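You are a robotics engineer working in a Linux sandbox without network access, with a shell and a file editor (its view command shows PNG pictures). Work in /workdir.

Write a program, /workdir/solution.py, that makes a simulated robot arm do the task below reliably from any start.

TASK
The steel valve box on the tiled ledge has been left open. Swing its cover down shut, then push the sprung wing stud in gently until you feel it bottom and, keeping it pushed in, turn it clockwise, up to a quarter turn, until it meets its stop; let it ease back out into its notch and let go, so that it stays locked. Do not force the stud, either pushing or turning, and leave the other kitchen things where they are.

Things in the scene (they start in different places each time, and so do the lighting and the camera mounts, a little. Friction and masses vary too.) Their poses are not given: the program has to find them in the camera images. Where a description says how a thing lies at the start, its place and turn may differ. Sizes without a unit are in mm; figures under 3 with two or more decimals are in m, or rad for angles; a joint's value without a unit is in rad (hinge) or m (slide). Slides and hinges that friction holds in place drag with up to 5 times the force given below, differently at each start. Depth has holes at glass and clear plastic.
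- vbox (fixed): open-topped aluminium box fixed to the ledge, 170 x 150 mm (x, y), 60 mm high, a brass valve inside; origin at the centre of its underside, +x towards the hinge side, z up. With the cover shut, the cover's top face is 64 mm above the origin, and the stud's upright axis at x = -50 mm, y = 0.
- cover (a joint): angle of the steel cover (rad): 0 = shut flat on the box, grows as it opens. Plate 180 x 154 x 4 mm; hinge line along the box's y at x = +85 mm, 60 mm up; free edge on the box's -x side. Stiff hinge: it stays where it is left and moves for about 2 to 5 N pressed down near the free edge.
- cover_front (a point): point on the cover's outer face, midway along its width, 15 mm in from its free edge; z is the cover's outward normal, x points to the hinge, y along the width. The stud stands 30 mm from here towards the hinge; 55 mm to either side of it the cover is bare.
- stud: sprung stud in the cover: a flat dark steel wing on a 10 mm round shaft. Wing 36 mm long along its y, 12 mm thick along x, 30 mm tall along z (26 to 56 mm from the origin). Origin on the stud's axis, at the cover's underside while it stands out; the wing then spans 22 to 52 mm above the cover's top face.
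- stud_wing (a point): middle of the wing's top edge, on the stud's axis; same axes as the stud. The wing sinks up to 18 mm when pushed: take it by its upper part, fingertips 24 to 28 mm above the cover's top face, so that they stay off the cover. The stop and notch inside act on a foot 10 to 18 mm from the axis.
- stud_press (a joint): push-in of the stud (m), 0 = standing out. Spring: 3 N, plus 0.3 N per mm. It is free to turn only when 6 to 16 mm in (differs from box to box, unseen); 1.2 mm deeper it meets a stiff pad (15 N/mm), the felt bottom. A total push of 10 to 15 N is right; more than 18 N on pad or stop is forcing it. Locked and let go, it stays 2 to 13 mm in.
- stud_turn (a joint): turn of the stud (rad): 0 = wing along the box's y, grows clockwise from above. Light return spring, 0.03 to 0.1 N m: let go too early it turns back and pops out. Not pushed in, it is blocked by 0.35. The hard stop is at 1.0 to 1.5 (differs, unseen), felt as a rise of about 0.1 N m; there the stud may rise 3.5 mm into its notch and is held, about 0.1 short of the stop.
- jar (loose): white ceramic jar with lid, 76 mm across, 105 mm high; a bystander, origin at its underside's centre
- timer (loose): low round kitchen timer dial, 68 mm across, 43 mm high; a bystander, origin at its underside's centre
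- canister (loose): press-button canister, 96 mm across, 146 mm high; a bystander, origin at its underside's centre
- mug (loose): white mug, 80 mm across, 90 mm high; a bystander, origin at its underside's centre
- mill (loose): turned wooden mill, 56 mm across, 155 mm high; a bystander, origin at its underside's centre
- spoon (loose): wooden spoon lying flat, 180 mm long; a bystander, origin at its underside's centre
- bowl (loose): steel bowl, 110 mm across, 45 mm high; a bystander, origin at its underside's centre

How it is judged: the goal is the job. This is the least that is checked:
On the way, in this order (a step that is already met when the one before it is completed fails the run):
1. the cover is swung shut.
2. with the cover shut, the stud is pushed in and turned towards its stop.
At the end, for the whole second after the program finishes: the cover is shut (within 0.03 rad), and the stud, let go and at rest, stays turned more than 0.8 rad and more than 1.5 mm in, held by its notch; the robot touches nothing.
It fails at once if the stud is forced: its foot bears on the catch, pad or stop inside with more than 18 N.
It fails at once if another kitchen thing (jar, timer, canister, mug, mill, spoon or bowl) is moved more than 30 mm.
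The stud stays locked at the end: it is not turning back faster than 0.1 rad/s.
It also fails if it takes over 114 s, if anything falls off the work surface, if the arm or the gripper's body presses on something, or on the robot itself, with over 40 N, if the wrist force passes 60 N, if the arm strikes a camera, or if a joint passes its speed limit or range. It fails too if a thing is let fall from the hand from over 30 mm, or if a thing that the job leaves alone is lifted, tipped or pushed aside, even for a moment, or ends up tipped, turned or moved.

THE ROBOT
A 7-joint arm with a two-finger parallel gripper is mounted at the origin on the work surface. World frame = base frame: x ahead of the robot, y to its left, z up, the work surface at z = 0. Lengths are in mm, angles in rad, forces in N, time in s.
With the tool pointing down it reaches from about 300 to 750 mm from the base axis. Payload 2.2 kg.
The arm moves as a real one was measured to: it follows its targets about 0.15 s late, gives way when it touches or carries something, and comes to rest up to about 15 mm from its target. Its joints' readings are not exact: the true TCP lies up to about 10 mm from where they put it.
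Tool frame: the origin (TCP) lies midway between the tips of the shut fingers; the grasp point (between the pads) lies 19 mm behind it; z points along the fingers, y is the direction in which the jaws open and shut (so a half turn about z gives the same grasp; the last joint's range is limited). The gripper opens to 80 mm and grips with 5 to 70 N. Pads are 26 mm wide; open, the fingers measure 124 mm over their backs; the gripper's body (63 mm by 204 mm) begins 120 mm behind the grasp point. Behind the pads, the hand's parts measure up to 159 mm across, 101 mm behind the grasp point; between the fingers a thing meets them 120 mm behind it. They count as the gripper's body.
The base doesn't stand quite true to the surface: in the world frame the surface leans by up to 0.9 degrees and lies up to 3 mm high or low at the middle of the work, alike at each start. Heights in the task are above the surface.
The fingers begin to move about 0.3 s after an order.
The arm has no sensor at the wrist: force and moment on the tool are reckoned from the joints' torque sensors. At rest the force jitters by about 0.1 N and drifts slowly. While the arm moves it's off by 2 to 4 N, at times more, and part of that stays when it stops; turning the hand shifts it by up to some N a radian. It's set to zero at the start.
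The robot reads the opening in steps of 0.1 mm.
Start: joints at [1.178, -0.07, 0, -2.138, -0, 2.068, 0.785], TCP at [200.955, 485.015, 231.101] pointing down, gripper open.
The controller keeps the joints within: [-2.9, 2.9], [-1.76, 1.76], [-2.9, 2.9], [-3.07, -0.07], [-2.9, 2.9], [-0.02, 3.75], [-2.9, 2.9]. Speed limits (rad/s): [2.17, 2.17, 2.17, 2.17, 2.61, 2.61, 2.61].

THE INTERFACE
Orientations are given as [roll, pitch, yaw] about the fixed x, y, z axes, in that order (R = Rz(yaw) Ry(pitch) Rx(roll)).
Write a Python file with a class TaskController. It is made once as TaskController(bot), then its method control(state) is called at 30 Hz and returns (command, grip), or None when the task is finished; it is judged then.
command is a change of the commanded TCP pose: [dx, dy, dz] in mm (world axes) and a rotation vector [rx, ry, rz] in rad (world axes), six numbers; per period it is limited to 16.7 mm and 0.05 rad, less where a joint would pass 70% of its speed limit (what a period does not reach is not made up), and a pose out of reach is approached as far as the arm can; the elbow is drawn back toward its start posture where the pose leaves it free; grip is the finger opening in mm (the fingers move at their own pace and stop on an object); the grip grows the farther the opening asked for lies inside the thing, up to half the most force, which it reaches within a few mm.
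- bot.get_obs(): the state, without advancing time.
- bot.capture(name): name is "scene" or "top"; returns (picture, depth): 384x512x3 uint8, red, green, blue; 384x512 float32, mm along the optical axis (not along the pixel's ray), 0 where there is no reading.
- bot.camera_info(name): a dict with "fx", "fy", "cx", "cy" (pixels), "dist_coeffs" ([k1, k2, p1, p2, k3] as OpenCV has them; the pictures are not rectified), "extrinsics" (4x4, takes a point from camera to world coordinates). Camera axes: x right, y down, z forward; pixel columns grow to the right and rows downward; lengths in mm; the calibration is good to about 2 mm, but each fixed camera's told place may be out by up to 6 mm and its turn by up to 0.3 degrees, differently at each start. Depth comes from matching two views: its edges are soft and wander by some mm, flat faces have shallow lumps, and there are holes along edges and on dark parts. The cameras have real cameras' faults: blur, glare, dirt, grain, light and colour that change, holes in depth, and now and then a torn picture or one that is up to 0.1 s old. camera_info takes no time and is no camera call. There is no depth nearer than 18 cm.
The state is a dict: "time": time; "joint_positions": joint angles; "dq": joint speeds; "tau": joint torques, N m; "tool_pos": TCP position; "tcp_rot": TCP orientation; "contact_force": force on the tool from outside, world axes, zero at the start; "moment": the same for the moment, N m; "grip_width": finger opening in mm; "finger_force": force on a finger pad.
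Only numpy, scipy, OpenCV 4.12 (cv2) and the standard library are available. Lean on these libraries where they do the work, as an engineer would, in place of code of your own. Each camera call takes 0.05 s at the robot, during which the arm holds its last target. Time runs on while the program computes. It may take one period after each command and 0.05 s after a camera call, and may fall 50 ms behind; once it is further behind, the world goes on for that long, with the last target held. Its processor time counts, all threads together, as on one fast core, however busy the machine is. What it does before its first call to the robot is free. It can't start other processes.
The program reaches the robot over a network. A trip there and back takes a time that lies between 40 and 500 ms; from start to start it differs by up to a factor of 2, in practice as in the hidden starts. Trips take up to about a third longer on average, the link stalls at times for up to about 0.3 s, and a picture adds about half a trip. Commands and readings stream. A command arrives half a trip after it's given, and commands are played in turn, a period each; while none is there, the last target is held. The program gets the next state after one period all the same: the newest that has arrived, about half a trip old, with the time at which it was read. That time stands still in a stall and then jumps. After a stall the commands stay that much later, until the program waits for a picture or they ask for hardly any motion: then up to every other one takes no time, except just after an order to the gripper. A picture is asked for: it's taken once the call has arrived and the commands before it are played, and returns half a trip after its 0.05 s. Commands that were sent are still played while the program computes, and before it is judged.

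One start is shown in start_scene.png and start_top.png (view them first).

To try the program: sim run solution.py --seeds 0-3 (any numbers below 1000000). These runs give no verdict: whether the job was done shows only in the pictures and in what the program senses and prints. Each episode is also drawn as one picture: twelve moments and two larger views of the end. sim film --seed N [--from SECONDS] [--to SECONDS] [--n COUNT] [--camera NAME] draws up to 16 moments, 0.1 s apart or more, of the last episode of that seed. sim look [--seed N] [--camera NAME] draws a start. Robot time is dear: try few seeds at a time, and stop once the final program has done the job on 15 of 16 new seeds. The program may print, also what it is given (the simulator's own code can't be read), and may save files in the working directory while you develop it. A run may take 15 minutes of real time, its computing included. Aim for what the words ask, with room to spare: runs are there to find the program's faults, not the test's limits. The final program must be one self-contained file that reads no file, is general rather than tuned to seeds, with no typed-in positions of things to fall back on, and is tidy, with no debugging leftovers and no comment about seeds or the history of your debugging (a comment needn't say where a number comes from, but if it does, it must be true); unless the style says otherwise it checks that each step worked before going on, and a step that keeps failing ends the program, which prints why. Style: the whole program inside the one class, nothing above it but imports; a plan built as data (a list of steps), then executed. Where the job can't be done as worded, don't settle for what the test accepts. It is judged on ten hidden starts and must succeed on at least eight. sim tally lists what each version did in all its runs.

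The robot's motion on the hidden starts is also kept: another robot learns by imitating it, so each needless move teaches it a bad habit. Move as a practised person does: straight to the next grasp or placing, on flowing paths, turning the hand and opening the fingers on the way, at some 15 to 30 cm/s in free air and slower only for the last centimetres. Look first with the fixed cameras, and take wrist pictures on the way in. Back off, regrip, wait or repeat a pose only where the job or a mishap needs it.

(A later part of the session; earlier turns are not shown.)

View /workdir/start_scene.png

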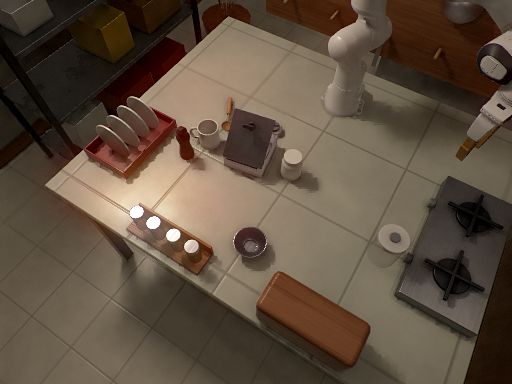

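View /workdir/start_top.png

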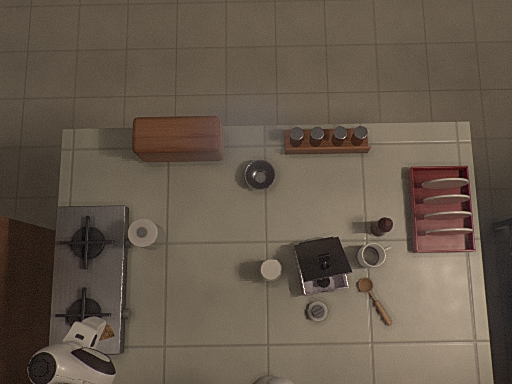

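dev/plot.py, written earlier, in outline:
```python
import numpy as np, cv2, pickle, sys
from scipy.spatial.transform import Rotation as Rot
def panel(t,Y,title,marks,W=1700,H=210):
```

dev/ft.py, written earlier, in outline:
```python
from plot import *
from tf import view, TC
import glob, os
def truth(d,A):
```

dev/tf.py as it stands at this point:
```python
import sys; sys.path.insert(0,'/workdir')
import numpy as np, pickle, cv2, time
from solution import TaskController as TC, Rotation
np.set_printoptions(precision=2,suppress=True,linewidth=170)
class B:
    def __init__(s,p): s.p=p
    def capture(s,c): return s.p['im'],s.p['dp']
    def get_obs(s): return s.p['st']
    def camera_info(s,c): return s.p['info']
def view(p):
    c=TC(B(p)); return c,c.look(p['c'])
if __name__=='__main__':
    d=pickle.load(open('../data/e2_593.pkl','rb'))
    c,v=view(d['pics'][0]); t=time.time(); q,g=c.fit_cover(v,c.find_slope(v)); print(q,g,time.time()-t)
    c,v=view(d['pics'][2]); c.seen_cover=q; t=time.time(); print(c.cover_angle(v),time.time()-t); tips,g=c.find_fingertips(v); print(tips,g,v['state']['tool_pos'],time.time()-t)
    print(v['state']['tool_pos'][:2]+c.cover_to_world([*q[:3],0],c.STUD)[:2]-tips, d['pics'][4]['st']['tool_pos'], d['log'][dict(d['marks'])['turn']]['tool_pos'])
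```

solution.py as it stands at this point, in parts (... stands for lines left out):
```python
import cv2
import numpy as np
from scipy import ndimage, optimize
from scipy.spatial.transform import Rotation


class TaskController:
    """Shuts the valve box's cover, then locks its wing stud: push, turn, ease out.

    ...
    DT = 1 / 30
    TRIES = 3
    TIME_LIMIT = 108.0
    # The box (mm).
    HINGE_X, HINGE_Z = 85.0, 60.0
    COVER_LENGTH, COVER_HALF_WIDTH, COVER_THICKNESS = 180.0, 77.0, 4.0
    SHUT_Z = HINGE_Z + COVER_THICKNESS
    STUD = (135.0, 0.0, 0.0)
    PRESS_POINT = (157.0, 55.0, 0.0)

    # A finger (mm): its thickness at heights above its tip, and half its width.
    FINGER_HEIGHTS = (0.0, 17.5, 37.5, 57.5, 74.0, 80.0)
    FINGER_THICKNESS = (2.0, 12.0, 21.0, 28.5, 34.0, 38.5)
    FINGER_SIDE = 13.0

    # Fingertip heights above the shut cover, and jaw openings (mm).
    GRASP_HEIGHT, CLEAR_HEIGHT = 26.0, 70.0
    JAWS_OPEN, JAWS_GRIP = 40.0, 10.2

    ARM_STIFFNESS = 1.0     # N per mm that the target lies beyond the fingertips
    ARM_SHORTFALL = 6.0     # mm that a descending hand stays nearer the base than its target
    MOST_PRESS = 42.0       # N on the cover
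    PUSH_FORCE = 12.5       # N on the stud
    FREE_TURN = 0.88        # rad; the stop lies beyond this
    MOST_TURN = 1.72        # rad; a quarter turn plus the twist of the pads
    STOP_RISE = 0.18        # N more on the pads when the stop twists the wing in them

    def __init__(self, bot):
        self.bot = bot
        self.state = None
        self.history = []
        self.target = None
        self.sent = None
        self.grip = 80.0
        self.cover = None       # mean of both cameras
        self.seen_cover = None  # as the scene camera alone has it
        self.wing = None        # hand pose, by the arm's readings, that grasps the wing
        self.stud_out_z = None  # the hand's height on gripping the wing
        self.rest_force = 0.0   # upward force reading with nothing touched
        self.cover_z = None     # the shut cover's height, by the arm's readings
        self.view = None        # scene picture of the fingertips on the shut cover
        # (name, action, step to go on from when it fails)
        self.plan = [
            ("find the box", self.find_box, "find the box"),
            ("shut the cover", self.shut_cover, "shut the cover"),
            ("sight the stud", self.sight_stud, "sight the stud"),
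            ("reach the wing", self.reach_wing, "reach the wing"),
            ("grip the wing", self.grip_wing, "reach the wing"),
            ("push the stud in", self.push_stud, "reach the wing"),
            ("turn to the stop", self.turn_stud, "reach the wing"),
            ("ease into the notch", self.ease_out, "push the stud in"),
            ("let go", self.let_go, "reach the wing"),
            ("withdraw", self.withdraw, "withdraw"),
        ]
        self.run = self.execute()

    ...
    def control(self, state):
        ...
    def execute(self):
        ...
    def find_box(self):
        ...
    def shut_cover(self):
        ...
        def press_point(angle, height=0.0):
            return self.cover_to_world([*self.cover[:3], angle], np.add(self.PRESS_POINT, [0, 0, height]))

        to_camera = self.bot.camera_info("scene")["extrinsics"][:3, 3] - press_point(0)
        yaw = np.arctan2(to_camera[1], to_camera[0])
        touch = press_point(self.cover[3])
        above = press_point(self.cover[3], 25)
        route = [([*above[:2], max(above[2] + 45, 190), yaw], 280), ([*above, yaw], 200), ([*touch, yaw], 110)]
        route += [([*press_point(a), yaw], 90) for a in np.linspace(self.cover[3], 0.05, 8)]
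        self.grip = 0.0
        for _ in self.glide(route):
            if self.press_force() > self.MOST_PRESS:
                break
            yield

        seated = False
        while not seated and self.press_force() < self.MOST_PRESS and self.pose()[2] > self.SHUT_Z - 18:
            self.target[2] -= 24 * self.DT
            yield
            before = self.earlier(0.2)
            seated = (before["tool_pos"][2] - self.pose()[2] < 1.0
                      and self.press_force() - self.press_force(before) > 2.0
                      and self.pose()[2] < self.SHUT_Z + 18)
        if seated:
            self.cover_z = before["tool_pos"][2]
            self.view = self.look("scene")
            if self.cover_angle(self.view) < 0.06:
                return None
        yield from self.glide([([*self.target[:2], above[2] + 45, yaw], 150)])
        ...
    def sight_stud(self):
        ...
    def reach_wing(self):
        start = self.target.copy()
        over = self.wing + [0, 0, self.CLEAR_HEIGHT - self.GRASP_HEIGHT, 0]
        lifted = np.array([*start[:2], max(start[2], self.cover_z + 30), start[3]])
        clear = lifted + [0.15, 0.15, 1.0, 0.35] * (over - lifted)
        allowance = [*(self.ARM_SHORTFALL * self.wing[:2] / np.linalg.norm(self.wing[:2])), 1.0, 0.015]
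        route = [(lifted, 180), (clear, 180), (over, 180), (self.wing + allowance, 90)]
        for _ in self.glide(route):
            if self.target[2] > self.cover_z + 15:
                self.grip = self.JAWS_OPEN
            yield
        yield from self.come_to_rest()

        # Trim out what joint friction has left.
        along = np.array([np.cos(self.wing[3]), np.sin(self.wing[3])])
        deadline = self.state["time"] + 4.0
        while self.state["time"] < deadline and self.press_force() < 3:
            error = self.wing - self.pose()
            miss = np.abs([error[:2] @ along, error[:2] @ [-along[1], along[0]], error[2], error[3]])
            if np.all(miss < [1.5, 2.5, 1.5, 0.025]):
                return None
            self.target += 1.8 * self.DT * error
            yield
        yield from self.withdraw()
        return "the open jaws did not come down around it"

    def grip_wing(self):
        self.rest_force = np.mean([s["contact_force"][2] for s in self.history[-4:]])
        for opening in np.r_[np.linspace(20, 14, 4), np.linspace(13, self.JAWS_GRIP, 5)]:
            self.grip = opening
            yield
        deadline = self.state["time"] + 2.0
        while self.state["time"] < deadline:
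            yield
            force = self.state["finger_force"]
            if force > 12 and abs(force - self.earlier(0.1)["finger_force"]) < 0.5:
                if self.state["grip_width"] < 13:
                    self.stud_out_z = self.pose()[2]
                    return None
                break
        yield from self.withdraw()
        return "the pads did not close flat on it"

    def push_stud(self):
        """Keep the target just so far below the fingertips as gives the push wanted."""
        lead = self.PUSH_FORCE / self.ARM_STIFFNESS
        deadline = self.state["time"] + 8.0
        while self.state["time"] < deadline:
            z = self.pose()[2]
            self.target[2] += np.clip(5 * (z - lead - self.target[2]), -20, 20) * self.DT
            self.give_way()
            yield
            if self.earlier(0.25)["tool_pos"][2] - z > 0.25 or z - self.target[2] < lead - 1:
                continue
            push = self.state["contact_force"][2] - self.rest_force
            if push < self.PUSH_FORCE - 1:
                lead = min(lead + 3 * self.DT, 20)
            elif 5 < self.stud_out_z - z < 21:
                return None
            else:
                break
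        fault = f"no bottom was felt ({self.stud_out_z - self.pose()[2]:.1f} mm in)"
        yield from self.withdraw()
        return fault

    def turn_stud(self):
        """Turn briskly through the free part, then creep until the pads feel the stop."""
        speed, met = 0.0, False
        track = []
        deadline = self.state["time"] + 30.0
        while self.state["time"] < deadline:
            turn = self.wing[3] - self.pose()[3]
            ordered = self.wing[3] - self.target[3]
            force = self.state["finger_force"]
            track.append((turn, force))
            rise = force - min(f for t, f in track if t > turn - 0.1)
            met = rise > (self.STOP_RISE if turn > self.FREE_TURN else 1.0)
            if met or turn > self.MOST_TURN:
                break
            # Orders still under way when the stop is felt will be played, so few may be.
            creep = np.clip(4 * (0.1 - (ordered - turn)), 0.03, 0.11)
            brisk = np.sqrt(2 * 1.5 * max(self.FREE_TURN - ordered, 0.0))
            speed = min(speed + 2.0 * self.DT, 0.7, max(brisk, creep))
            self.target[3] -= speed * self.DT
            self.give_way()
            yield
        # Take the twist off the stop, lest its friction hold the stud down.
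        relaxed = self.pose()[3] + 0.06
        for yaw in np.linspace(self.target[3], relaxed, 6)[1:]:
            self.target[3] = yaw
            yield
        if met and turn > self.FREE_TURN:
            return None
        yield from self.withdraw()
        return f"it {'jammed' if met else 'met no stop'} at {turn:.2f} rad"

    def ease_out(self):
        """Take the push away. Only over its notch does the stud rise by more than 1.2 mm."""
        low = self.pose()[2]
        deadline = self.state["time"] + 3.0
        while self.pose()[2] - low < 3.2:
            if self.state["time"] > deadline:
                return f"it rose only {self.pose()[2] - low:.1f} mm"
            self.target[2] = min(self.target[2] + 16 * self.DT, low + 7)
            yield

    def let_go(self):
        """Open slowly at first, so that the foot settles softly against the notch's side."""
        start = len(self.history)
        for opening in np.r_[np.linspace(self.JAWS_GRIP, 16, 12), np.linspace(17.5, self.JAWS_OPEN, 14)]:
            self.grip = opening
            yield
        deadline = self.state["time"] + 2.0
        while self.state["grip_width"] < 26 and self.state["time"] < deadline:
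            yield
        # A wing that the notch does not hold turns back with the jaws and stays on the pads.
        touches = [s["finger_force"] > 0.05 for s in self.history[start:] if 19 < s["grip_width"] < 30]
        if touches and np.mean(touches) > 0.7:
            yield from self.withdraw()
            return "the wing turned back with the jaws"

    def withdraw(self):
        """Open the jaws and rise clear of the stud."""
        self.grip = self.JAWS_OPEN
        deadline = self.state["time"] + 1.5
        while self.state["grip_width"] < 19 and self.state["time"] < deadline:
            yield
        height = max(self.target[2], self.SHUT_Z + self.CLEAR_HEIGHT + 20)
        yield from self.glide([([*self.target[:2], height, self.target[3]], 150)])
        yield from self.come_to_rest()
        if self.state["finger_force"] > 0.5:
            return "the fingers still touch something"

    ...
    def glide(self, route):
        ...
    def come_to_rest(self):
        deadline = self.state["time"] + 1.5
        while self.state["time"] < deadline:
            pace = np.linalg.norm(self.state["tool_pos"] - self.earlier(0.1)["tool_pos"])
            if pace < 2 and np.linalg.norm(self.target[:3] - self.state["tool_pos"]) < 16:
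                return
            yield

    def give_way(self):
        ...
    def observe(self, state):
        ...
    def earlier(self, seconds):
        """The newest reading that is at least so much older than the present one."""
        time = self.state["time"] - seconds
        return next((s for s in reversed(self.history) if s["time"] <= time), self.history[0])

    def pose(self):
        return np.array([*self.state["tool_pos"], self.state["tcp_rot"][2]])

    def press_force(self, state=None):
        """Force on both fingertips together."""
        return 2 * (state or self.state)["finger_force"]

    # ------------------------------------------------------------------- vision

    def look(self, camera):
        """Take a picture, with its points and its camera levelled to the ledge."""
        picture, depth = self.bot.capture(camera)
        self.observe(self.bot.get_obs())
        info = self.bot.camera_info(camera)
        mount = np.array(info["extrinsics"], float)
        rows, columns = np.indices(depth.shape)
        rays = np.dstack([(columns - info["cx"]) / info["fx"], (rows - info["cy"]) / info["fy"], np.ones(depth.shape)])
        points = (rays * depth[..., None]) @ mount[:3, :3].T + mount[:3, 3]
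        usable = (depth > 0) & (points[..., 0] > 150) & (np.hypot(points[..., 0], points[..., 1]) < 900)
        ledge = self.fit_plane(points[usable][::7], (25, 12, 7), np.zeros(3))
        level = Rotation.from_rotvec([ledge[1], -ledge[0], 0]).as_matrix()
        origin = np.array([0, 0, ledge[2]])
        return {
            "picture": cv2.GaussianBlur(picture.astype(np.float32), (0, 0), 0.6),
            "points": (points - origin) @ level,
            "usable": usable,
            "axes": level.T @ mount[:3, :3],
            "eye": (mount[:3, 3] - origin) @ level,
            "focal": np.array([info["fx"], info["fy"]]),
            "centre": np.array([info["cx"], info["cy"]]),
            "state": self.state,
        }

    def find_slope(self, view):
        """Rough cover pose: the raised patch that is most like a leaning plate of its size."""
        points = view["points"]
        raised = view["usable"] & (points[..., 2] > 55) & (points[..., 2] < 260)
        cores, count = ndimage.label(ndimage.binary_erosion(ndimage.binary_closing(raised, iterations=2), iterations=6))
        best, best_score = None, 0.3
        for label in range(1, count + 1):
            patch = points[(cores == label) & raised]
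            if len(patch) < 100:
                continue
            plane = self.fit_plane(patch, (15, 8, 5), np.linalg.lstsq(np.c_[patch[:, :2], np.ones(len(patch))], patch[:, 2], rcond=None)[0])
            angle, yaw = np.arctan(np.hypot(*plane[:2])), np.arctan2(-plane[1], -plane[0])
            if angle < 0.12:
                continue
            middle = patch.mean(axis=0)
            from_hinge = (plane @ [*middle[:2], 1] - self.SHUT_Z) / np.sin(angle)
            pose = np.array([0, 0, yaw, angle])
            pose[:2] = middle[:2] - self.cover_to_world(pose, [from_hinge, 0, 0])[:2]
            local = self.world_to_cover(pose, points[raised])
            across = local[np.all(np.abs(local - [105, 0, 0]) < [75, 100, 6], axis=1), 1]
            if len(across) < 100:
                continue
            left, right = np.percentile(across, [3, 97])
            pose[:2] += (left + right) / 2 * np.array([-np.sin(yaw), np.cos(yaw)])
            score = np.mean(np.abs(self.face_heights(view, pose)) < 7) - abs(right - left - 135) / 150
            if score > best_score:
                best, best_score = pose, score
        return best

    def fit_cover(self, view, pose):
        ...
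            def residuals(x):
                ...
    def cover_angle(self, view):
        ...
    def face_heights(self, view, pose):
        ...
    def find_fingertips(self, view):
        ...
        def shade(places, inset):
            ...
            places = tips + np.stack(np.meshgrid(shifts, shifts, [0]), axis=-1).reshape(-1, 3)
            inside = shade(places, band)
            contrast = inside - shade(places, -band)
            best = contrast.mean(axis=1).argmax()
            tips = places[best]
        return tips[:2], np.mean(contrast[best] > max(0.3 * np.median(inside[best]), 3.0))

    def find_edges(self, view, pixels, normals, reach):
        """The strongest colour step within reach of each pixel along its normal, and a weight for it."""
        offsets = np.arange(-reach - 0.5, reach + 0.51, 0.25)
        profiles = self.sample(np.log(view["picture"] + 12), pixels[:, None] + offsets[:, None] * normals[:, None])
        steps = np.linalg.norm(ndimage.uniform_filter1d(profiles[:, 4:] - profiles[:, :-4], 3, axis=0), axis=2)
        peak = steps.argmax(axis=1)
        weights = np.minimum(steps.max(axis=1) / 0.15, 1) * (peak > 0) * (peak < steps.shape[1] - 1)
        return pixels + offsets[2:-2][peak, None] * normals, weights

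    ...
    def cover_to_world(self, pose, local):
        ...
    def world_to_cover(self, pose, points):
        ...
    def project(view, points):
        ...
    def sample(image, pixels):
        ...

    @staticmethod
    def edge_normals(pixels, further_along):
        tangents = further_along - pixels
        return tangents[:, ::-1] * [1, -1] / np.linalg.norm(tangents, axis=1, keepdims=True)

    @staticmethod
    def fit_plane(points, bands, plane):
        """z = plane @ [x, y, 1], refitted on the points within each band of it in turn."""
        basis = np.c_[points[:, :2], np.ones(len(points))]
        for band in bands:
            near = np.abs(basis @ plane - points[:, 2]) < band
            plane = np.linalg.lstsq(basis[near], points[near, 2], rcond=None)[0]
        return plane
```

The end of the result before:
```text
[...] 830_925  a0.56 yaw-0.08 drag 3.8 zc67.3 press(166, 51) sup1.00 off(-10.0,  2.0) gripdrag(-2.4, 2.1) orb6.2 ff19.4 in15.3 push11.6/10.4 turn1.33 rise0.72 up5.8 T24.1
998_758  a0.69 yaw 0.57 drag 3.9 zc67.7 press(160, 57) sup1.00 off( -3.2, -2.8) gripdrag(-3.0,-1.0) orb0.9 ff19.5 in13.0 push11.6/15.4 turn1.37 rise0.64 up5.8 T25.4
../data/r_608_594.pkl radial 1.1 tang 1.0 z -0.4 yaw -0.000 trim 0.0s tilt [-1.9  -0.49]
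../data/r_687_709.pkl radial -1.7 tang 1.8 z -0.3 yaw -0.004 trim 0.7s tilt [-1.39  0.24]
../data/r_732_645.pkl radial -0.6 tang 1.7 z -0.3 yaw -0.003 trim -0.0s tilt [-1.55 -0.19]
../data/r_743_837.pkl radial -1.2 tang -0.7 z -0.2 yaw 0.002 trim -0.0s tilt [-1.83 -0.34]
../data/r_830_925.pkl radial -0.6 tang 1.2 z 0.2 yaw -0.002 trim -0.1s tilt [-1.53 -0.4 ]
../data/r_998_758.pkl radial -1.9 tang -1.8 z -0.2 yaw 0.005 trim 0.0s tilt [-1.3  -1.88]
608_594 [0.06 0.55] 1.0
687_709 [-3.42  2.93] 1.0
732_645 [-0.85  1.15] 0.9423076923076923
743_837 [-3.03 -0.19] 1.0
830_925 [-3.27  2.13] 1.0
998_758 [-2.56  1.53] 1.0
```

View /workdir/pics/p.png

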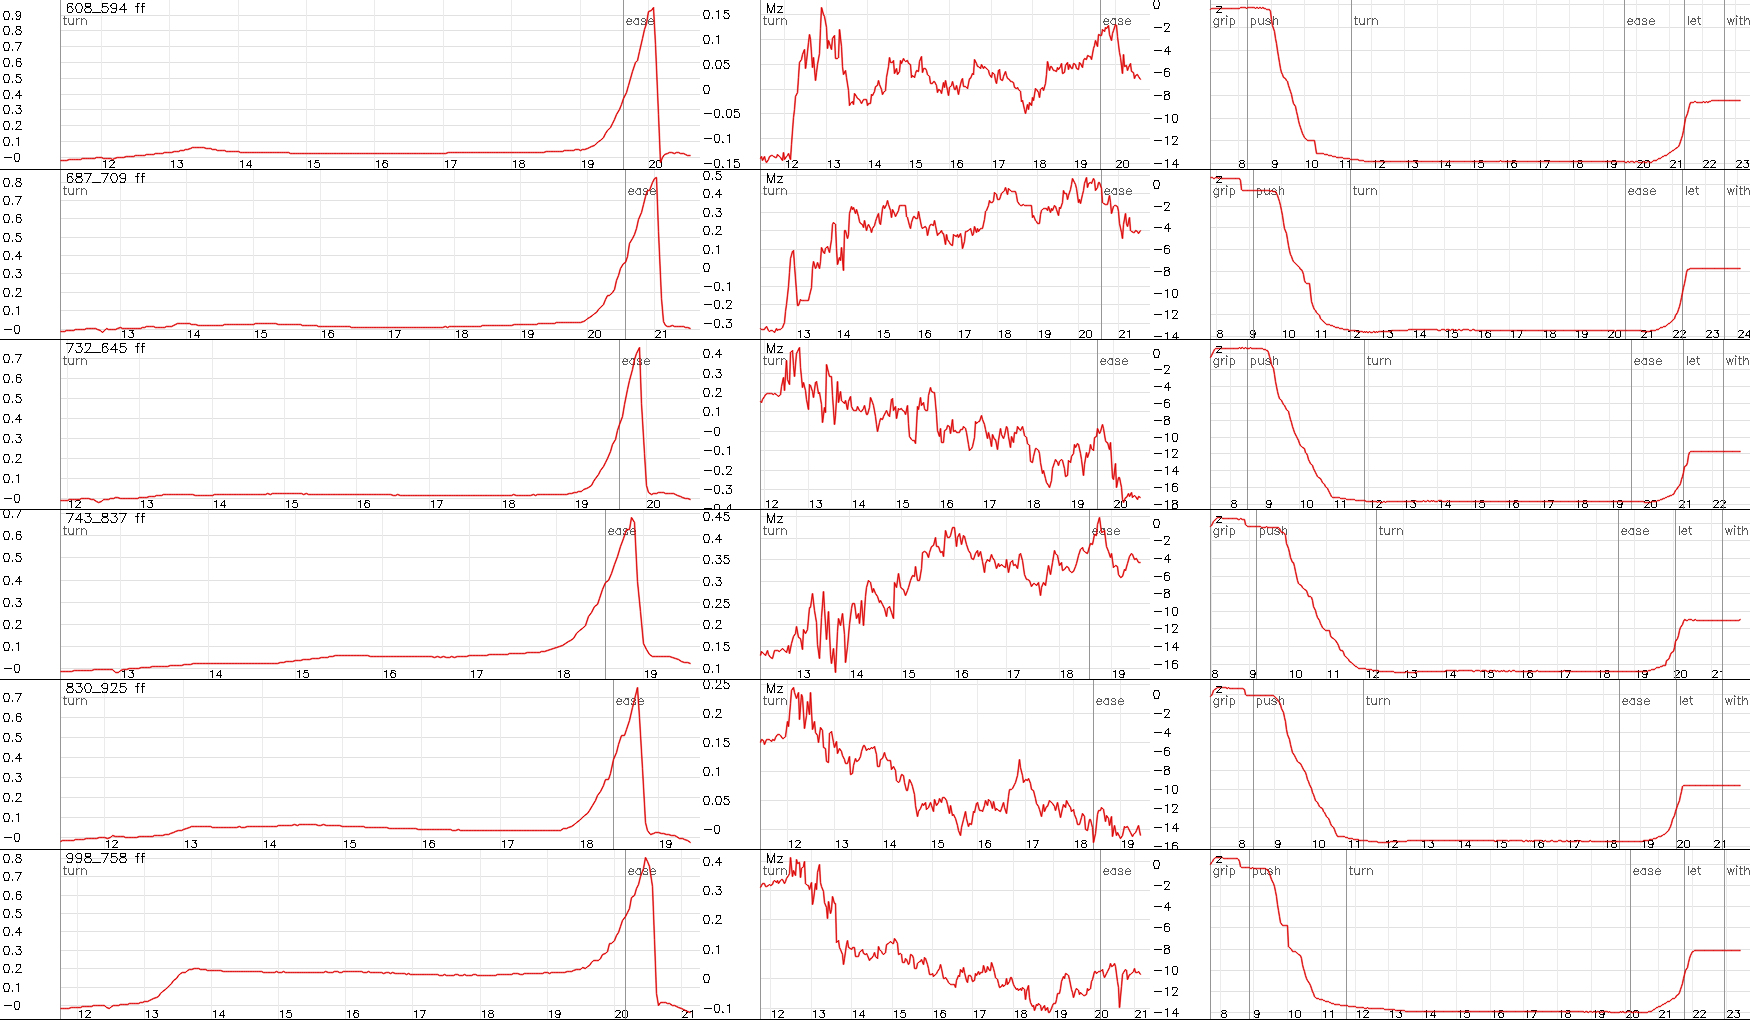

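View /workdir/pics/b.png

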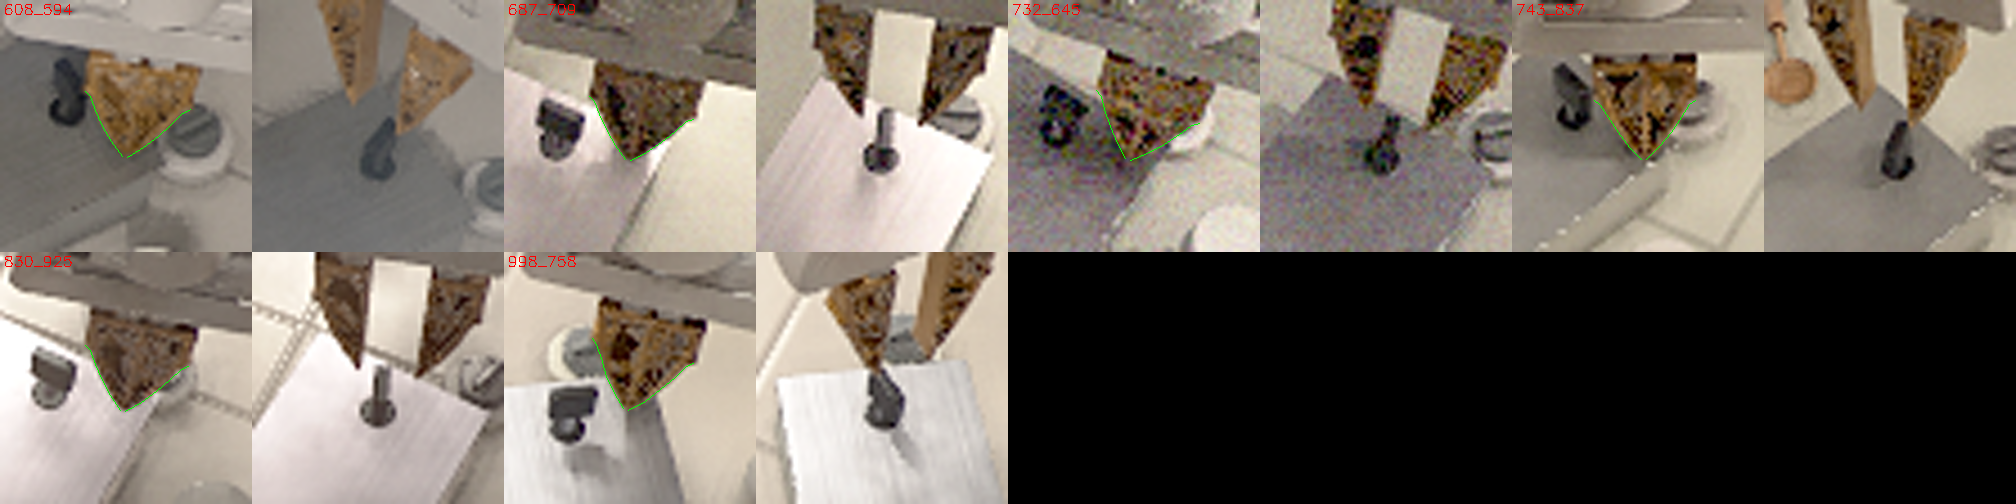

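```bash
cd /workdir/dev; cat > tq.py <<'E'
from plot import *
import glob
np.set_printoptions(precision=2,suppress=True,linewidth=170)
rows=[]
for fn in sorted(glob.glob(sys.argv[1])):
    d,A=load(fn); M=dict(d['marks']); w=d['wing']; P=A['tool_pos']; t=A['t']; m=[(n,i/30) for n,i in d['marks']]
    ig,it,ie,iw=M['grip'],M['turn'],M['ease'],M['withdraw']; ff=A['finger_force']; T=A['time']; y=A['tcp_rot'][:,2]; F=A['contact_force']
    j=max(range(ie-10,ie+25),key=lambda i:ff[i])
    lead=P[:,2]-A['cp'][:,2]
    print(fn[-11:-4],'reach %.0f lead %.1f F start %.1f mean %.1f end %.1f (vs after: %.1f) dz %.2f'%(np.hypot(*w[:2]),lead[it],F[it+8,2]-F[ig,2],F[it:ie,2].mean()-F[ig,2],F[ie-20:ie,2].mean()-F[ig,2],F[ie-20:ie,2].mean()-F[iw,2],P[ie,2]-P[it+8,2]))
    k=np.arange(j-65,j-2); f=k[:25]; c=np.polyfit(T[f],y[f],1)
    kk=np.arange(ig,iw+5)
    rows.append(np.hstack([panel(t[k],20*(y[k]-np.polyval(c,T[k])),'20*lag',m,450,170),panel(t[k],ff[k],'ff',m,350,170),panel(t[kk],np.c_[F[kk]-F[ig],lead[kk]],'F, lead',m,950,170)]))
cv2.imwrite('../pics/p.png',np.vstack(rows[:10]))
E
python3 tq.py '../data/old/r_*';python3 tq.py '../data/r_*'
```

View /workdir/pics/p.png

```text
671_767 reach 559 lead 12.1 F start 12.9 mean 10.2 end 9.4 (vs after: 10.4) dz 0.28
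693_552 reach 574 lead 14.7 F start 12.4 mean 12.5 end 12.7 (vs after: 12.8) dz -0.08
855_674 reach 520 lead 11.7 F start 12.7 mean 14.3 end 14.3 (vs after: 13.6) dz -0.11
862_828 reach 536 lead 12.1 F start 11.7 mean 10.6 end 9.5 (vs after: 9.7) dz 0.06
608_594 reach 476 lead 14.4 F start 11.8 mean 11.9 end 12.0 (vs after: 14.1) dz -0.14
687_709 reach 547 lead 13.3 F start 12.4 mean 10.8 end 10.9 (vs after: 11.6) dz 0.04
732_645 reach 532 lead 14.0 F start 11.8 mean 11.4 end 11.8 (vs after: 11.7) dz 0.01
743_837 reach 518 lead 12.7 F start 11.6 mean 11.0 end 10.6 (vs after: 11.6) dz 0.03
830_925 reach 528 lead 13.2 F start 12.7 mean 11.4 end 11.2 (vs after: 10.1) dz 0.03
998_758 reach 507 lead 13.3 F start 12.1 mean 15.1 end 15.7 (vs after: 15.4) dz -0.47
```

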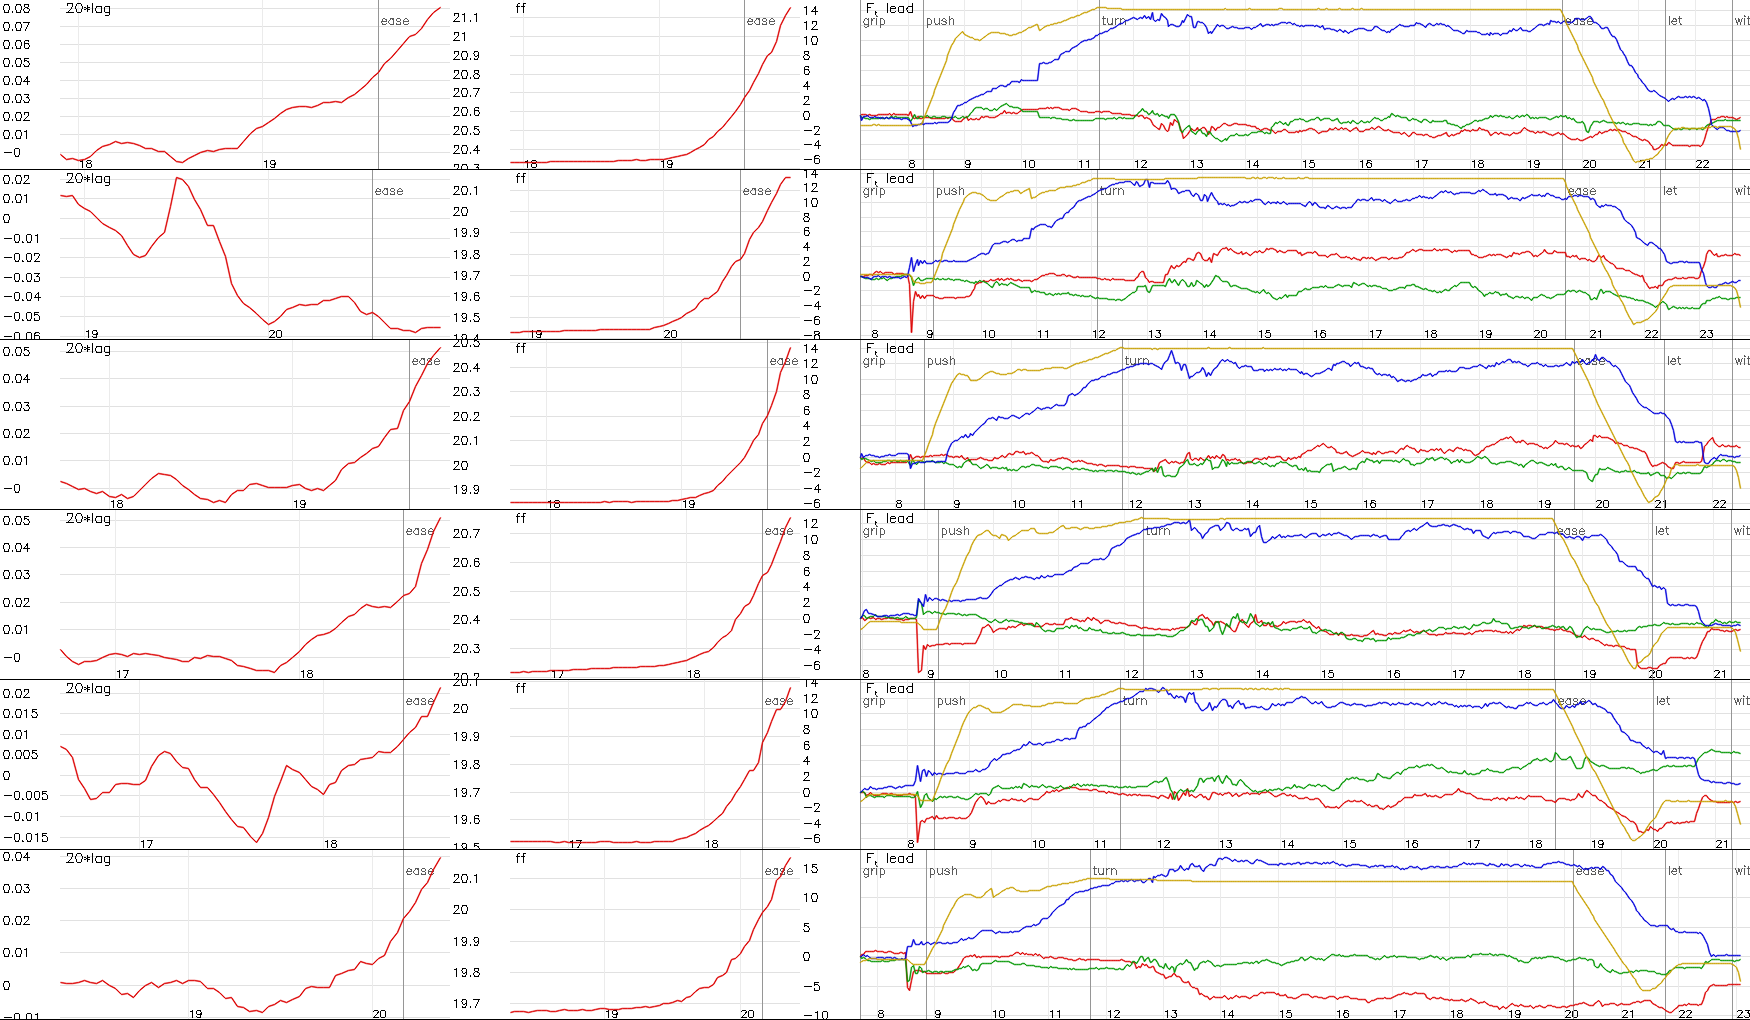

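```bash
cd /workdir/dev; cat > torn.py <<'E'
import numpy as np,cv2,pickle,glob
def prep(im): g=cv2.GaussianBlur(np.log(im.mean(2).astype(np.float32)+10),(0,0),1); return cv2.Sobel(g,-1,1,0)
def shifts(a,b):
    a,b=prep(a),prep(b); S=np.arange(-25,26)
    C=np.stack([(a[:,30:-30]*np.roll(b,s,1)[:,30:-30]).sum(1) for s in S],1)
    C=cv2.blur(C,(1,7)); return S[C.argmax(1)]
n=0
for fn in sorted(glob.glob('../data/**/*.pkl',recursive=True)):
    d=pickle.load(open(fn,'rb'))
    G=[[f[0] for f in d[c]['f']] for c in('scene','top')] if 'scene' in d else [[p['im'] for p in d['pics'] if p['c']=='scene']]
    for g in G:
        for k in range(1,len(g)):
            s=shifts(g[0],g[k]); n+=1; bad=np.where(s!=0)[0]
            if len(bad)>12: print(fn,k,len(bad),bad.min(),bad.max(),np.unique(s[bad],return_counts=True))
print(n)
E
python3 torn.py
```

```text
../data/cap3.pkl 1 27 0 31 (array([-2, -1,  1,  2]), array([ 5, 11,  9,  2]))
50
```

```bash
cd /workdir/dev; cp ../data/old/r_* ../data/; cat > ft2.py <<'E'
from ft import *
np.set_printoptions(precision=2,suppress=True,linewidth=170)
TC.FINGER_SIDE=11.5
E=[]
for tag,c,v,pic,tips,d in cases():
    R=Rot.from_euler('xyz',pic['st']['tcp_rot']).as_matrix()[:2,:2]
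    est,g=c.find_fingertips(v); s0=c.cover_to_world([*d['seen'][:3],0],c.STUD)[:2]
    q,s=c.fit_cover(v,np.r_[d['seen'][:3],0]); s1=c.cover_to_world([*q[:3],0],c.STUD)[:2]
    c.seen_cover=d['seen']
    E.append(np.r_[(tips-est)@R,(tips-est+s1-s0)@R]); print(tag,E[-1],'sup %.2f'%s,'dyaw %.3f ang %.3f %.3f'%(q[2]-d['seen'][2],q[3],c.cover_angle(v)))
print(np.mean(E,0),np.std(E,0))
E
python3 ft2.py
```

```text
608_594 [-1.88 -0.5   2.43  0.9 ] sup 0.74 dyaw -0.004 ang 0.031 0.010
671_767 [ 0.58 -0.57 -2.22 -0.98] sup 0.82 dyaw 0.023 ang 0.013 -0.010
687_709 [ 1.91 -3.    1.29 -3.7 ] sup 0.64 dyaw 0.007 ang 0.006 -0.010
693_552 [-1.02 -0.87 -1.21 -1.96] sup 0.70 dyaw -0.006 ang -0.005 0.010
732_645 [-0.67 -1.11 -3.41 -0.51] sup 0.75 dyaw 0.008 ang -0.008 -0.010
743_837 [ 1.57  0.24 -3.41 -1.04] sup 0.72 dyaw -0.009 ang 0.004 -0.010
830_925 [ 1.76 -2.2  -2.28  0.  ] sup 0.76 dyaw 0.026 ang 0.003 -0.010
855_674 [-1.68 -2.04  2.36 -0.17] sup 0.70 dyaw 0.035 ang -0.000 -0.010
862_828 [-0.54 -1.05 -0.34 -0.44] sup 0.79 dyaw -0.008 ang -0.007 -0.010
998_758 [ 1.04 -1.52  0.64 -2.94] sup 0.88 dyaw -0.019 ang 0.009 -0.010
[ 0.1  -1.26 -0.61 -1.08] [1.36 0.9  2.11 1.33]
```

```bash
cd /workdir; python3 - <<'E'
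s=open('solution.py').read()
def rep(a,b):
    global s
    assert s.count(a)==1,a
    s=s.replace(a,b)
def sect(a,b,new):
    global s
    i=s.index(a); j=s.index(b); s=s[:i]+new+s[j:]
rep('FINGER_SIDE = 13.0','FINGER_SIDE = 11.5')
rep('''    # A finger (mm): its thickness at heights above its tip, and half its width.
''','''    # A finger seen side-on (mm): its thickness at heights above its tip, and how far
    # that outline lies from the hand's axis towards the camera.
''')
rep('JAWS_OPEN, JAWS_GRIP = 40.0, 10.2','JAWS_OPEN, JAWS_NEAR, JAWS_GRIP = 40.0, 26.0, 10.2')
rep('''    ARM_SHORTFALL''','''    BOTTOM_STIFFNESS = 8.0  # N per mm that the hand sinks once the stud is on its pad
    ARM_SHORTFALL''')
rep('''self.reach_wing, "reach the wing"),''','''self.reach_wing, "shut the cover"),''')
rep('''self.grip_wing, "reach the wing"),''','''self.grip_wing, "shut the cover"),''')
rep('''self.push_stud, "reach the wing"),''','''self.push_stud, "shut the cover"),''')
rep('''            if self.cover_angle(self.view) < 0.06:
''','''            if self.cover_angle(self.view) < 0.06:
                self.cover[3] = 0.05
''')
rep('''            yield
        yield from self.come_to_rest()

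        # Trim''','''            yield
        self.grip = self.JAWS_NEAR
        yield from self.come_to_rest()

        # Trim''')
rep('self.press_force() < 3:','self.press_force() < 6:')
rep('np.r_[np.linspace(20, 14, 4), np.linspace(13, self.JAWS_GRIP, 5)]','np.linspace(self.JAWS_NEAR - 3, self.JAWS_GRIP, 12)')
rep('''            push = self.state["contact_force"][2] - self.rest_force
            if push < self.PUSH_FORCE - 1:''','''            if self.push_force() < self.PUSH_FORCE - 1:''')
rep('''        speed, met = 0.0, False
''','''        speed, met, turn = 0.0, False, 0.0
        bottom, pushing = self.pose()[2], self.target[2]
''')
rep('''            self.target[3] -= speed * self.DT
''','''            self.target[3] -= speed * self.DT
            # The force reading drifts as the hand turns, so the give of the bottom has an equal say.
            excess = (self.push_force() - self.PUSH_FORCE + self.BOTTOM_STIFFNESS * (bottom - self.pose()[2])) / 2
            self.target[2] = np.clip(self.target[2] + 0.8 * self.DT * excess, pushing - 3, pushing + 3)
''')
rep('''    def press_force(self''','''    def push_force(self):
        """Downward force that the hand puts on the stud."""
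        return self.state["contact_force"][2] - self.rest_force

    def press_force(self''')
rep('''            plane = self.fit_plane(patch, (15, 8, 5), np.linalg.lstsq(np.c_[patch[:, :2], np.ones(len(patch))], patch[:, 2], rcond=None)[0])
''','''            plane = self.fit_plane(patch, (np.inf, 15, 8, 5))
''')
rep('(25, 12, 7), np.zeros(3))','(25, 12, 7))')
rep('''    def fit_plane(points, bands, plane):
        """z = plane @ [x, y, 1], refitted on the points within each band of it in turn."""
''','''    def fit_plane(points, bands):
        """z = plane @ [x, y, 1], from z = 0 on refitted to the points within each band of it."""
        plane = np.zeros(3)
''')
open('solution.py','w').write(s)
E
cd dev; rm ../data/r_671_767.pkl ../data/r_693_552.pkl ../data/r_855_674.pkl ../data/r_862_828.pkl; mv ../data/r_* ../data/old/
cat > inj.py <<'E'

_L = TaskController
class TaskController(_L):
    n = dict(turn=0, ease=0, shut=0)
    def shut_cover(s):
        s.n['shut'] += 1
        s.MOST_PRESS = 2.0 if s.n['shut'] == 1 else 42.0     # give up at first touch
        return (yield from _L.shut_cover(s))
    def turn_stud(s):
        s.n['turn'] += 1
        if s.n['turn'] <= 2:                                  # false stop, twice
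            s.MOST_TURN = 0.86 if s.n['turn'] == 1 else 0.88
            w = s.withdraw; s.withdraw = lambda: iter(())
            yield from _L.turn_stud(s)
            s.withdraw = w; s.MOST_TURN = 1.72
            return None
        return (yield from _L.turn_stud(s))
    def ease_out(s):
        s.n['ease'] += 1
        r = yield from _L.ease_out(s)
        print('ease', s.n['ease'], r)
        return None if s.n['ease'] == 2 else r                # second time: let the let-go check catch it
E
cd ..; cat solution.py dev/wrap.py dev/inj.py > dev/injected.py; sim run dev/injected.py --seeds 4-5
```

```text
seed 4: ran (31.92 s, 0.12 s of it while the program computed)
  peaks (forces smoothed over 0.04 s; joint_speed as a share of its limit): {'wrist_N': 20.9, 'joint_speed': 0.58}
  printed:
    Could not shut the cover: it did not come down flat on the box.
    ease 1 it rose only 2.6 mm
    Could not ease into the notch: it rose only 2.6 mm.
    ease 2 it rose only 2.7 mm
    The cover is shut and the stud is locked.
    LOG 830_925 cover [ 5.5630e+02  1.0185e+02 -8.0000e-02  5.0000e-02] [('find', 0.0), ('shut', 0.0), ('shut', 3.6), ('sight', 6.2), ('reach', 6.2), ('grip', 8.8), ('push', 10.0), ('turn', 13.1), ('ease', 15.7), ('push', 18.8), ('turn', 21.2), ('ease', 22.5), ('let', 25.5), ('withdraw', 26.8)]
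seed 5: ran (31.1 s, 0.12 s of it while the program computed)
  peaks (forces smoothed over 0.04 s; joint_speed as a share of its limit): {'wrist_N': 18.18, 'joint_speed': 0.58}
  printed:
    Could not shut the cover: it did not come down flat on the box.
    ease 1 it rose only 2.6 mm
    Could not ease into the notch: it rose only 2.6 mm.
    ease 2 it rose only 2.7 mm
    The cover is shut and the stud is locked.
    LOG 732_645 cover [ 5.5689e+02  1.2051e+02 -1.3000e-01  5.0000e-02] [('find', 0.0), ('shut', 0.0), ('shut', 3.5), ('sight', 6.4), ('reach', 6.4), ('grip', 8.8), ('push', 10.0), ('turn', 13.3), ('ease', 15.8), ('push', 18.9), ('turn', 21.2), ('ease', 22.4), ('let', 25.4), ('withdraw', 26.5)]
seed 4 drawn, picture: /workdir/pics/film_19_4.png
seed 5 drawn, picture: /workdir/pics/film_19_5.png
2 run
```

```bash
cd /workdir/dev; cat > lg.py <<'E'
from plot import *
for fn in sys.argv[1:]:
    d,A=load(fn); M=dict(d['marks']); print(fn, 'rise', (A['tool_pos'][M['ease']:M['let']+25:4,2]-A['tool_pos'][M['ease'],2]).round(1))
    print(' '.join('%.0f:%.2f'%(A['grip_width'][i],A['finger_force'][i]) for i in range(M['let']+15,M['withdraw']+12)))
E
python3 lg.py ../data/r_* ../data/old/r_830* ../data/old/r_732* ../data/old/r_998* ../data/old/r_608*; python3 rep.py ../data/r_*
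```

View /workdir/pics/a.png

```text
../data/r_732_645.pkl rise [ 0.  -0.  -0.  -0.  -0.   0.1  0.3  0.5  0.8  1.3  2.   2.5  2.6  2.7
  2.7  2.7  2.7  2.7  2.7  2.7  2.7  2.7  2.7  2.7  2.7  2.7  2.7  2.7
  2.7]
11:19.38 11:19.38 11:16.45 11:11.99 12:6.01 12:2.50 12:0.76 13:0.33 13:0.37 14:0.32 14:0.27 15:0.22 15:0.18 16:0.08 18:0.00 19:0.00 21:0.00 23:0.00 24:0.00 26:0.00 27:0.00 29:0.00 31:0.00 32:0.00 34:0.00 36:0.00 38:0.00 38:0.00 39:0.00 40:0.00 40:0.00 40:0.00
../data/r_830_925.pkl rise [ 0.   0.   0.   0.   0.  -0.   0.2  0.3  0.6  0.8  1.3  2.4  2.6  2.7
  2.7  2.7  2.7  2.7  2.7  2.7  2.7  2.7  2.7  2.7  2.7  2.7  2.7  2.7
  2.7  2.7]
11:19.38 11:19.38 11:19.38 11:17.12 11:12.96 11:9.40 12:6.00 12:1.95 13:0.27 13:0.26 13:0.27 14:0.24 14:0.24 14:0.16 15:0.10 16:0.01 17:0.00 18:0.00 21:0.00 23:0.00 24:0.00 26:0.00 27:0.00 29:0.00 31:0.00 33:0.00 34:0.00 36:0.00 38:0.00 39:0.00 39:0.00 40:0.00 40:0.00 40:0.00
../data/old/r_830_925.pkl rise [ 0.   0.   0.  -0.  -0.   0.   0.1  0.2  0.5  0.7  1.2  2.3  3.7  5.7
  5.9  5.8  5.9  5.9]
11:19.39 11:19.39 11:19.39 11:17.12 11:12.96 11:9.40 12:4.74 12:2.24 13:1.32 13:0.74 14:0.44 14:0.28 15:0.18 15:0.12 16:0.03 17:0.00 18:0.00 19:0.00 20:0.00 21:0.00 24:0.00 25:0.00 25:0.00 27:0.00 29:0.00 32:0.00 33:0.00 35:0.00 38:0.00 39:0.00 40:0.00 40:0.00 40:0.00 40:0.00 40:0.00
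../data/old/r_732_645.pkl rise [ 0.  -0.  -0.  -0.1 -0.1  0.   0.1  0.3  0.6  0.8  1.5  2.6  4.3  6.
  6.   6.   6.   6. ]
11:19.77 11:19.77 11:19.77 11:16.76 11:11.41 12:3.43 12:1.83 13:1.42 13:0.93 14:0.43 14:0.33 15:0.19 15:0.10 16:0.01 18:0.00 19:0.00 20:0.00 22:0.00 24:0.00 25:0.00 27:0.00 29:0.00 30:0.00 32:0.00 33:0.00 36:0.00 38:0.00 39:0.00 39:0.00 40:0.00 40:0.00 40:0.00
../data/old/r_998_758.pkl rise [ 0.  -0.  -0.  -0.   0.   0.2  0.5  0.7  0.9  1.1  1.3  2.1  3.5  5.
  5.7  5.8  5.8  5.8  5.8]
11:19.41 11:19.41 11:15.94 11:12.03 11:6.97 12:3.04 12:2.08 13:1.46 13:0.66 14:0.05 15:0.00 15:0.00 15:0.00 16:0.00 18:0.00 19:0.00 20:0.00 23:0.00 24:0.00 25:0.00 26:0.00 27:0.00 29:0.00 31:0.00 33:0.00 35:0.00 37:0.00 38:0.00 38:0.00 39:0.00 40:0.00 40:0.00
../data/old/r_608_594.pkl rise [ 0.  -0.  -0.   0.  -0.  -0.  -0.   0.1  0.3  0.5  0.7  1.   1.2  2.1
  3.8  5.2  5.3  5.3  5.3  5.3]
11:20.25 11:20.25 11:20.25 11:17.16 11:14.12 11:8.20 12:4.39 12:2.67 13:1.95 13:1.12 14:0.70 14:0.32 14:0.16 15:0.06 16:0.00 17:0.00 17:0.00 18:0.00 21:0.00 23:0.00 25:0.00 26:0.00 28:0.00 28:0.00 30:0.00 33:0.00 35:0.00 36:0.00 37:0.00 39:0.00 39:0.00 40:0.00 40:0.00
732_645  a0.05 yaw-0.13 drag 3.8 zc67.5 press(164, 52) sup0.90 off( -9.0, -2.0) gripdrag( 1.6, 1.6) orb0.3 ff19.4 in 2.6 push11.5/12.7 turn0.91 rise0.02 up2.7 T29.4
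830_925  a0.05 yaw-0.08 drag 3.7 zc67.5 press(168, 51) sup1.00 off( -8.8,  2.2) gripdrag( 1.6,-0.0) orb0.3 ff19.4 in 2.7 push11.4/11.9 turn0.92 rise0.02 up2.7 T30.0
```

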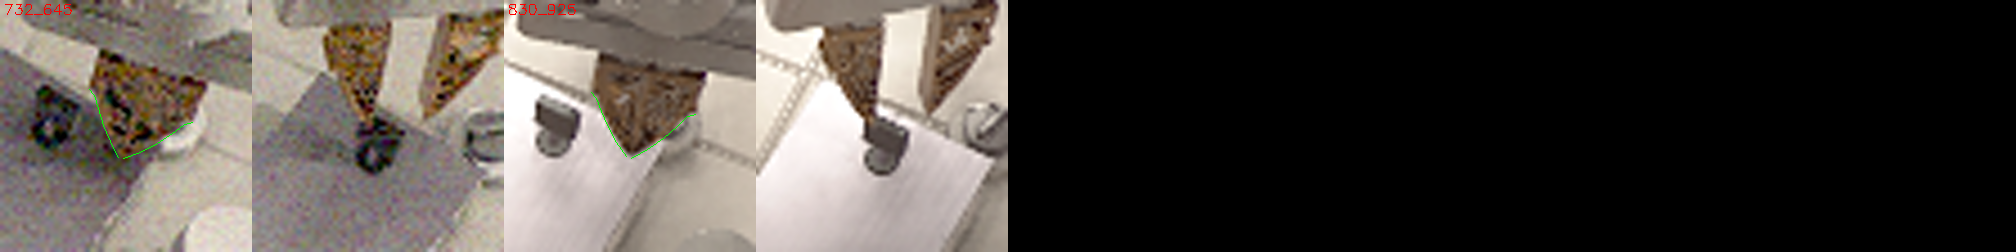

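```bash
cd /workdir; python3 - <<'E'
s=open('solution.py').read()
def rep(a,b):
    global s
    assert s.count(a)==1,a
    s=s.replace(a,b)
def sect(a,b,new):
    global s
    i=s.index(a); j=s.index(b); s=s[:i]+new+s[j:]
rep('''            ("let go", self.let_go, "reach the wing"),
            ("withdraw", self.withdraw, "withdraw"),
''','''            ("let go", self.let_go, "let go"),
            ("confirm the lock", self.confirm_lock, "reach the wing"),
''')
sect('    def ease_out','    def withdraw','''    def ease_out(self):
        """Take the push away. The hand rises over 5 mm if the notch is there, else under 3."""
        low = self.pose()[2]
        deadline = self.state["time"] + 3.0
        while self.pose()[2] - low < 3.8:
            if self.state["time"] > deadline:
                return f"it rose only {self.pose()[2] - low:.1f} mm"
            self.target[2] = min(self.target[2] + 18 * self.DT, low + 7)
            yield
        self.locked = (self.wing[3] - self.pose()[3] - 0.1, self.stud_out_z - self.pose()[2] - 1.5)

    def let_go(self):
        """Open slowly at first, so that the foot settles softly against the notch's side."""
        for opening in np.r_[np.linspace(self.grip, max(self.grip, 16), 10), np.full(6, self.JAWS_OPEN)]:
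            self.grip = opening
            yield
        return (yield from self.withdraw())

    def confirm_lock(self):
        """The dark wing must not have swung back to where it stood at first."""
        for _ in range(2):
            view = self.look("scene")
            turned, unturned = self.wing_mask(view, *self.locked), self.wing_mask(view, 0.0, 0.0)
            shade = np.log(view["picture"][..., 0] + 12)
            if np.median(shade[turned & ~unturned]) - np.median(shade[unturned & ~turned]) < 0.2:
                return None
            yield
        return "the wing has swung back"

''')
rep('''        deadline = self.state["time"] + 1.5
        while self.state["grip_width"] < 19 and self.state["time"] < deadline:
''','''        deadline = self.state["time"] + 2.0
        while self.state["grip_width"] < 13 and self.state["time"] < deadline:
''')
rep('''        self.cover_z = None ''','''        self.locked = None      # the stud's turn and depth in its notch
        self.cover_z = None ''')
rep('''    def find_edges''','''    def wing_mask(self, view, turn, depth):
        """The scene camera's pixels that the wing covers at this turn and depth."""
        corners = np.array([(x, y, z - depth) for x in (-6, 6) for y in (-18, 18) for z in (22, 52)], float)
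        corners = Rotation.from_euler("z", self.seen_cover[2] - turn).apply(corners)
        pixels = self.project(view, corners + self.cover_to_world([*self.seen_cover[:3], 0.0], self.STUD))
        hull = spatial.Delaunay(pixels)
        rows, columns = np.indices(view["usable"].shape)
        return hull.find_simplex(np.dstack([columns, rows])) >= 0

    def find_edges''')
rep('import ndimage, optimize','import ndimage, optimize, spatial')
open('solution.py','w').write(s)
E
cd dev; mkdir -p ../data/inj; mv ../data/r_* ../data/inj; cat > cl.py <<'E'
from plot import *
from tf import view, TC
import glob,time
for fn in sorted(glob.glob('../data/**/r_*',recursive=True)):
    d,A=load(fn); M=dict(d['marks']); i=M.get('let',M.get('withdraw')); w=d['wing']
    lk=(w[3]-A['tcp_rot'][i,2]-.1,A['tool_pos'][d['marks'][[n for n,_ in d['marks']].index('push')][1],2]-A['tool_pos'][i,2]-1.5)
    o=[]
    for p in([p for p in d['pics'] if p['c']=='scene' and 0<p['i']<=M['reach']][-1],d['pics'][-1]):
        c,v=view(p); c.seen_cover=d['seen']; t=time.time(); a,b=c.wing_mask(v,*lk),c.wing_mask(v,0,0); t=time.time()-t; sh=np.log(v['picture'][...,0]+12)
        o+=[np.median(sh[a&~b])-np.median(sh[b&~a])]
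    print(fn[8:],'turn %.2f depth %.1f'%lk,'before %.2f  end %.2f'%tuple(o),(a&~b).sum(),(b&~a).sum(),'%.3f'%t)
E
python3 cl.py
```

```text
inj/r_732_645.pkl turn 0.74 depth 14.1 before -0.21  end -0.12 22 36 0.003
inj/r_830_925.pkl turn 0.74 depth 11.8 before -0.15  end -0.15 19 35 0.004
old/r_608_594.pkl turn 1.14 depth 8.7 before 0.00  end -0.42 28 38 0.004
old/r_671_767.pkl turn 1.20 depth 2.8 before 0.29  end -0.58 29 36 0.003
old/r_687_709.pkl turn 1.17 depth 7.8 before 0.16  end -1.29 21 53 0.004
old/r_693_552.pkl turn 1.16 depth 2.6 before 0.29  end -1.03 25 43 0.006
old/r_732_645.pkl turn 1.25 depth 13.3 before 0.26  end -0.92 20 56 0.004
old/r_743_837.pkl turn 1.07 depth 11.6 before -0.18  end -0.91 24 35 0.005
old/r_830_925.pkl turn 1.15 depth 10.3 before 0.05  end -1.19 18 53 0.004
old/r_855_674.pkl turn 1.04 depth 2.1 before 0.36  end -0.57 19 38 0.004
old/r_862_828.pkl turn 0.98 depth 9.8 before 0.07  end -0.78 20 44 0.005
old/r_998_758.pkl turn 1.18 depth 8.6 before 0.11  end -1.19 23 31 0.004
```

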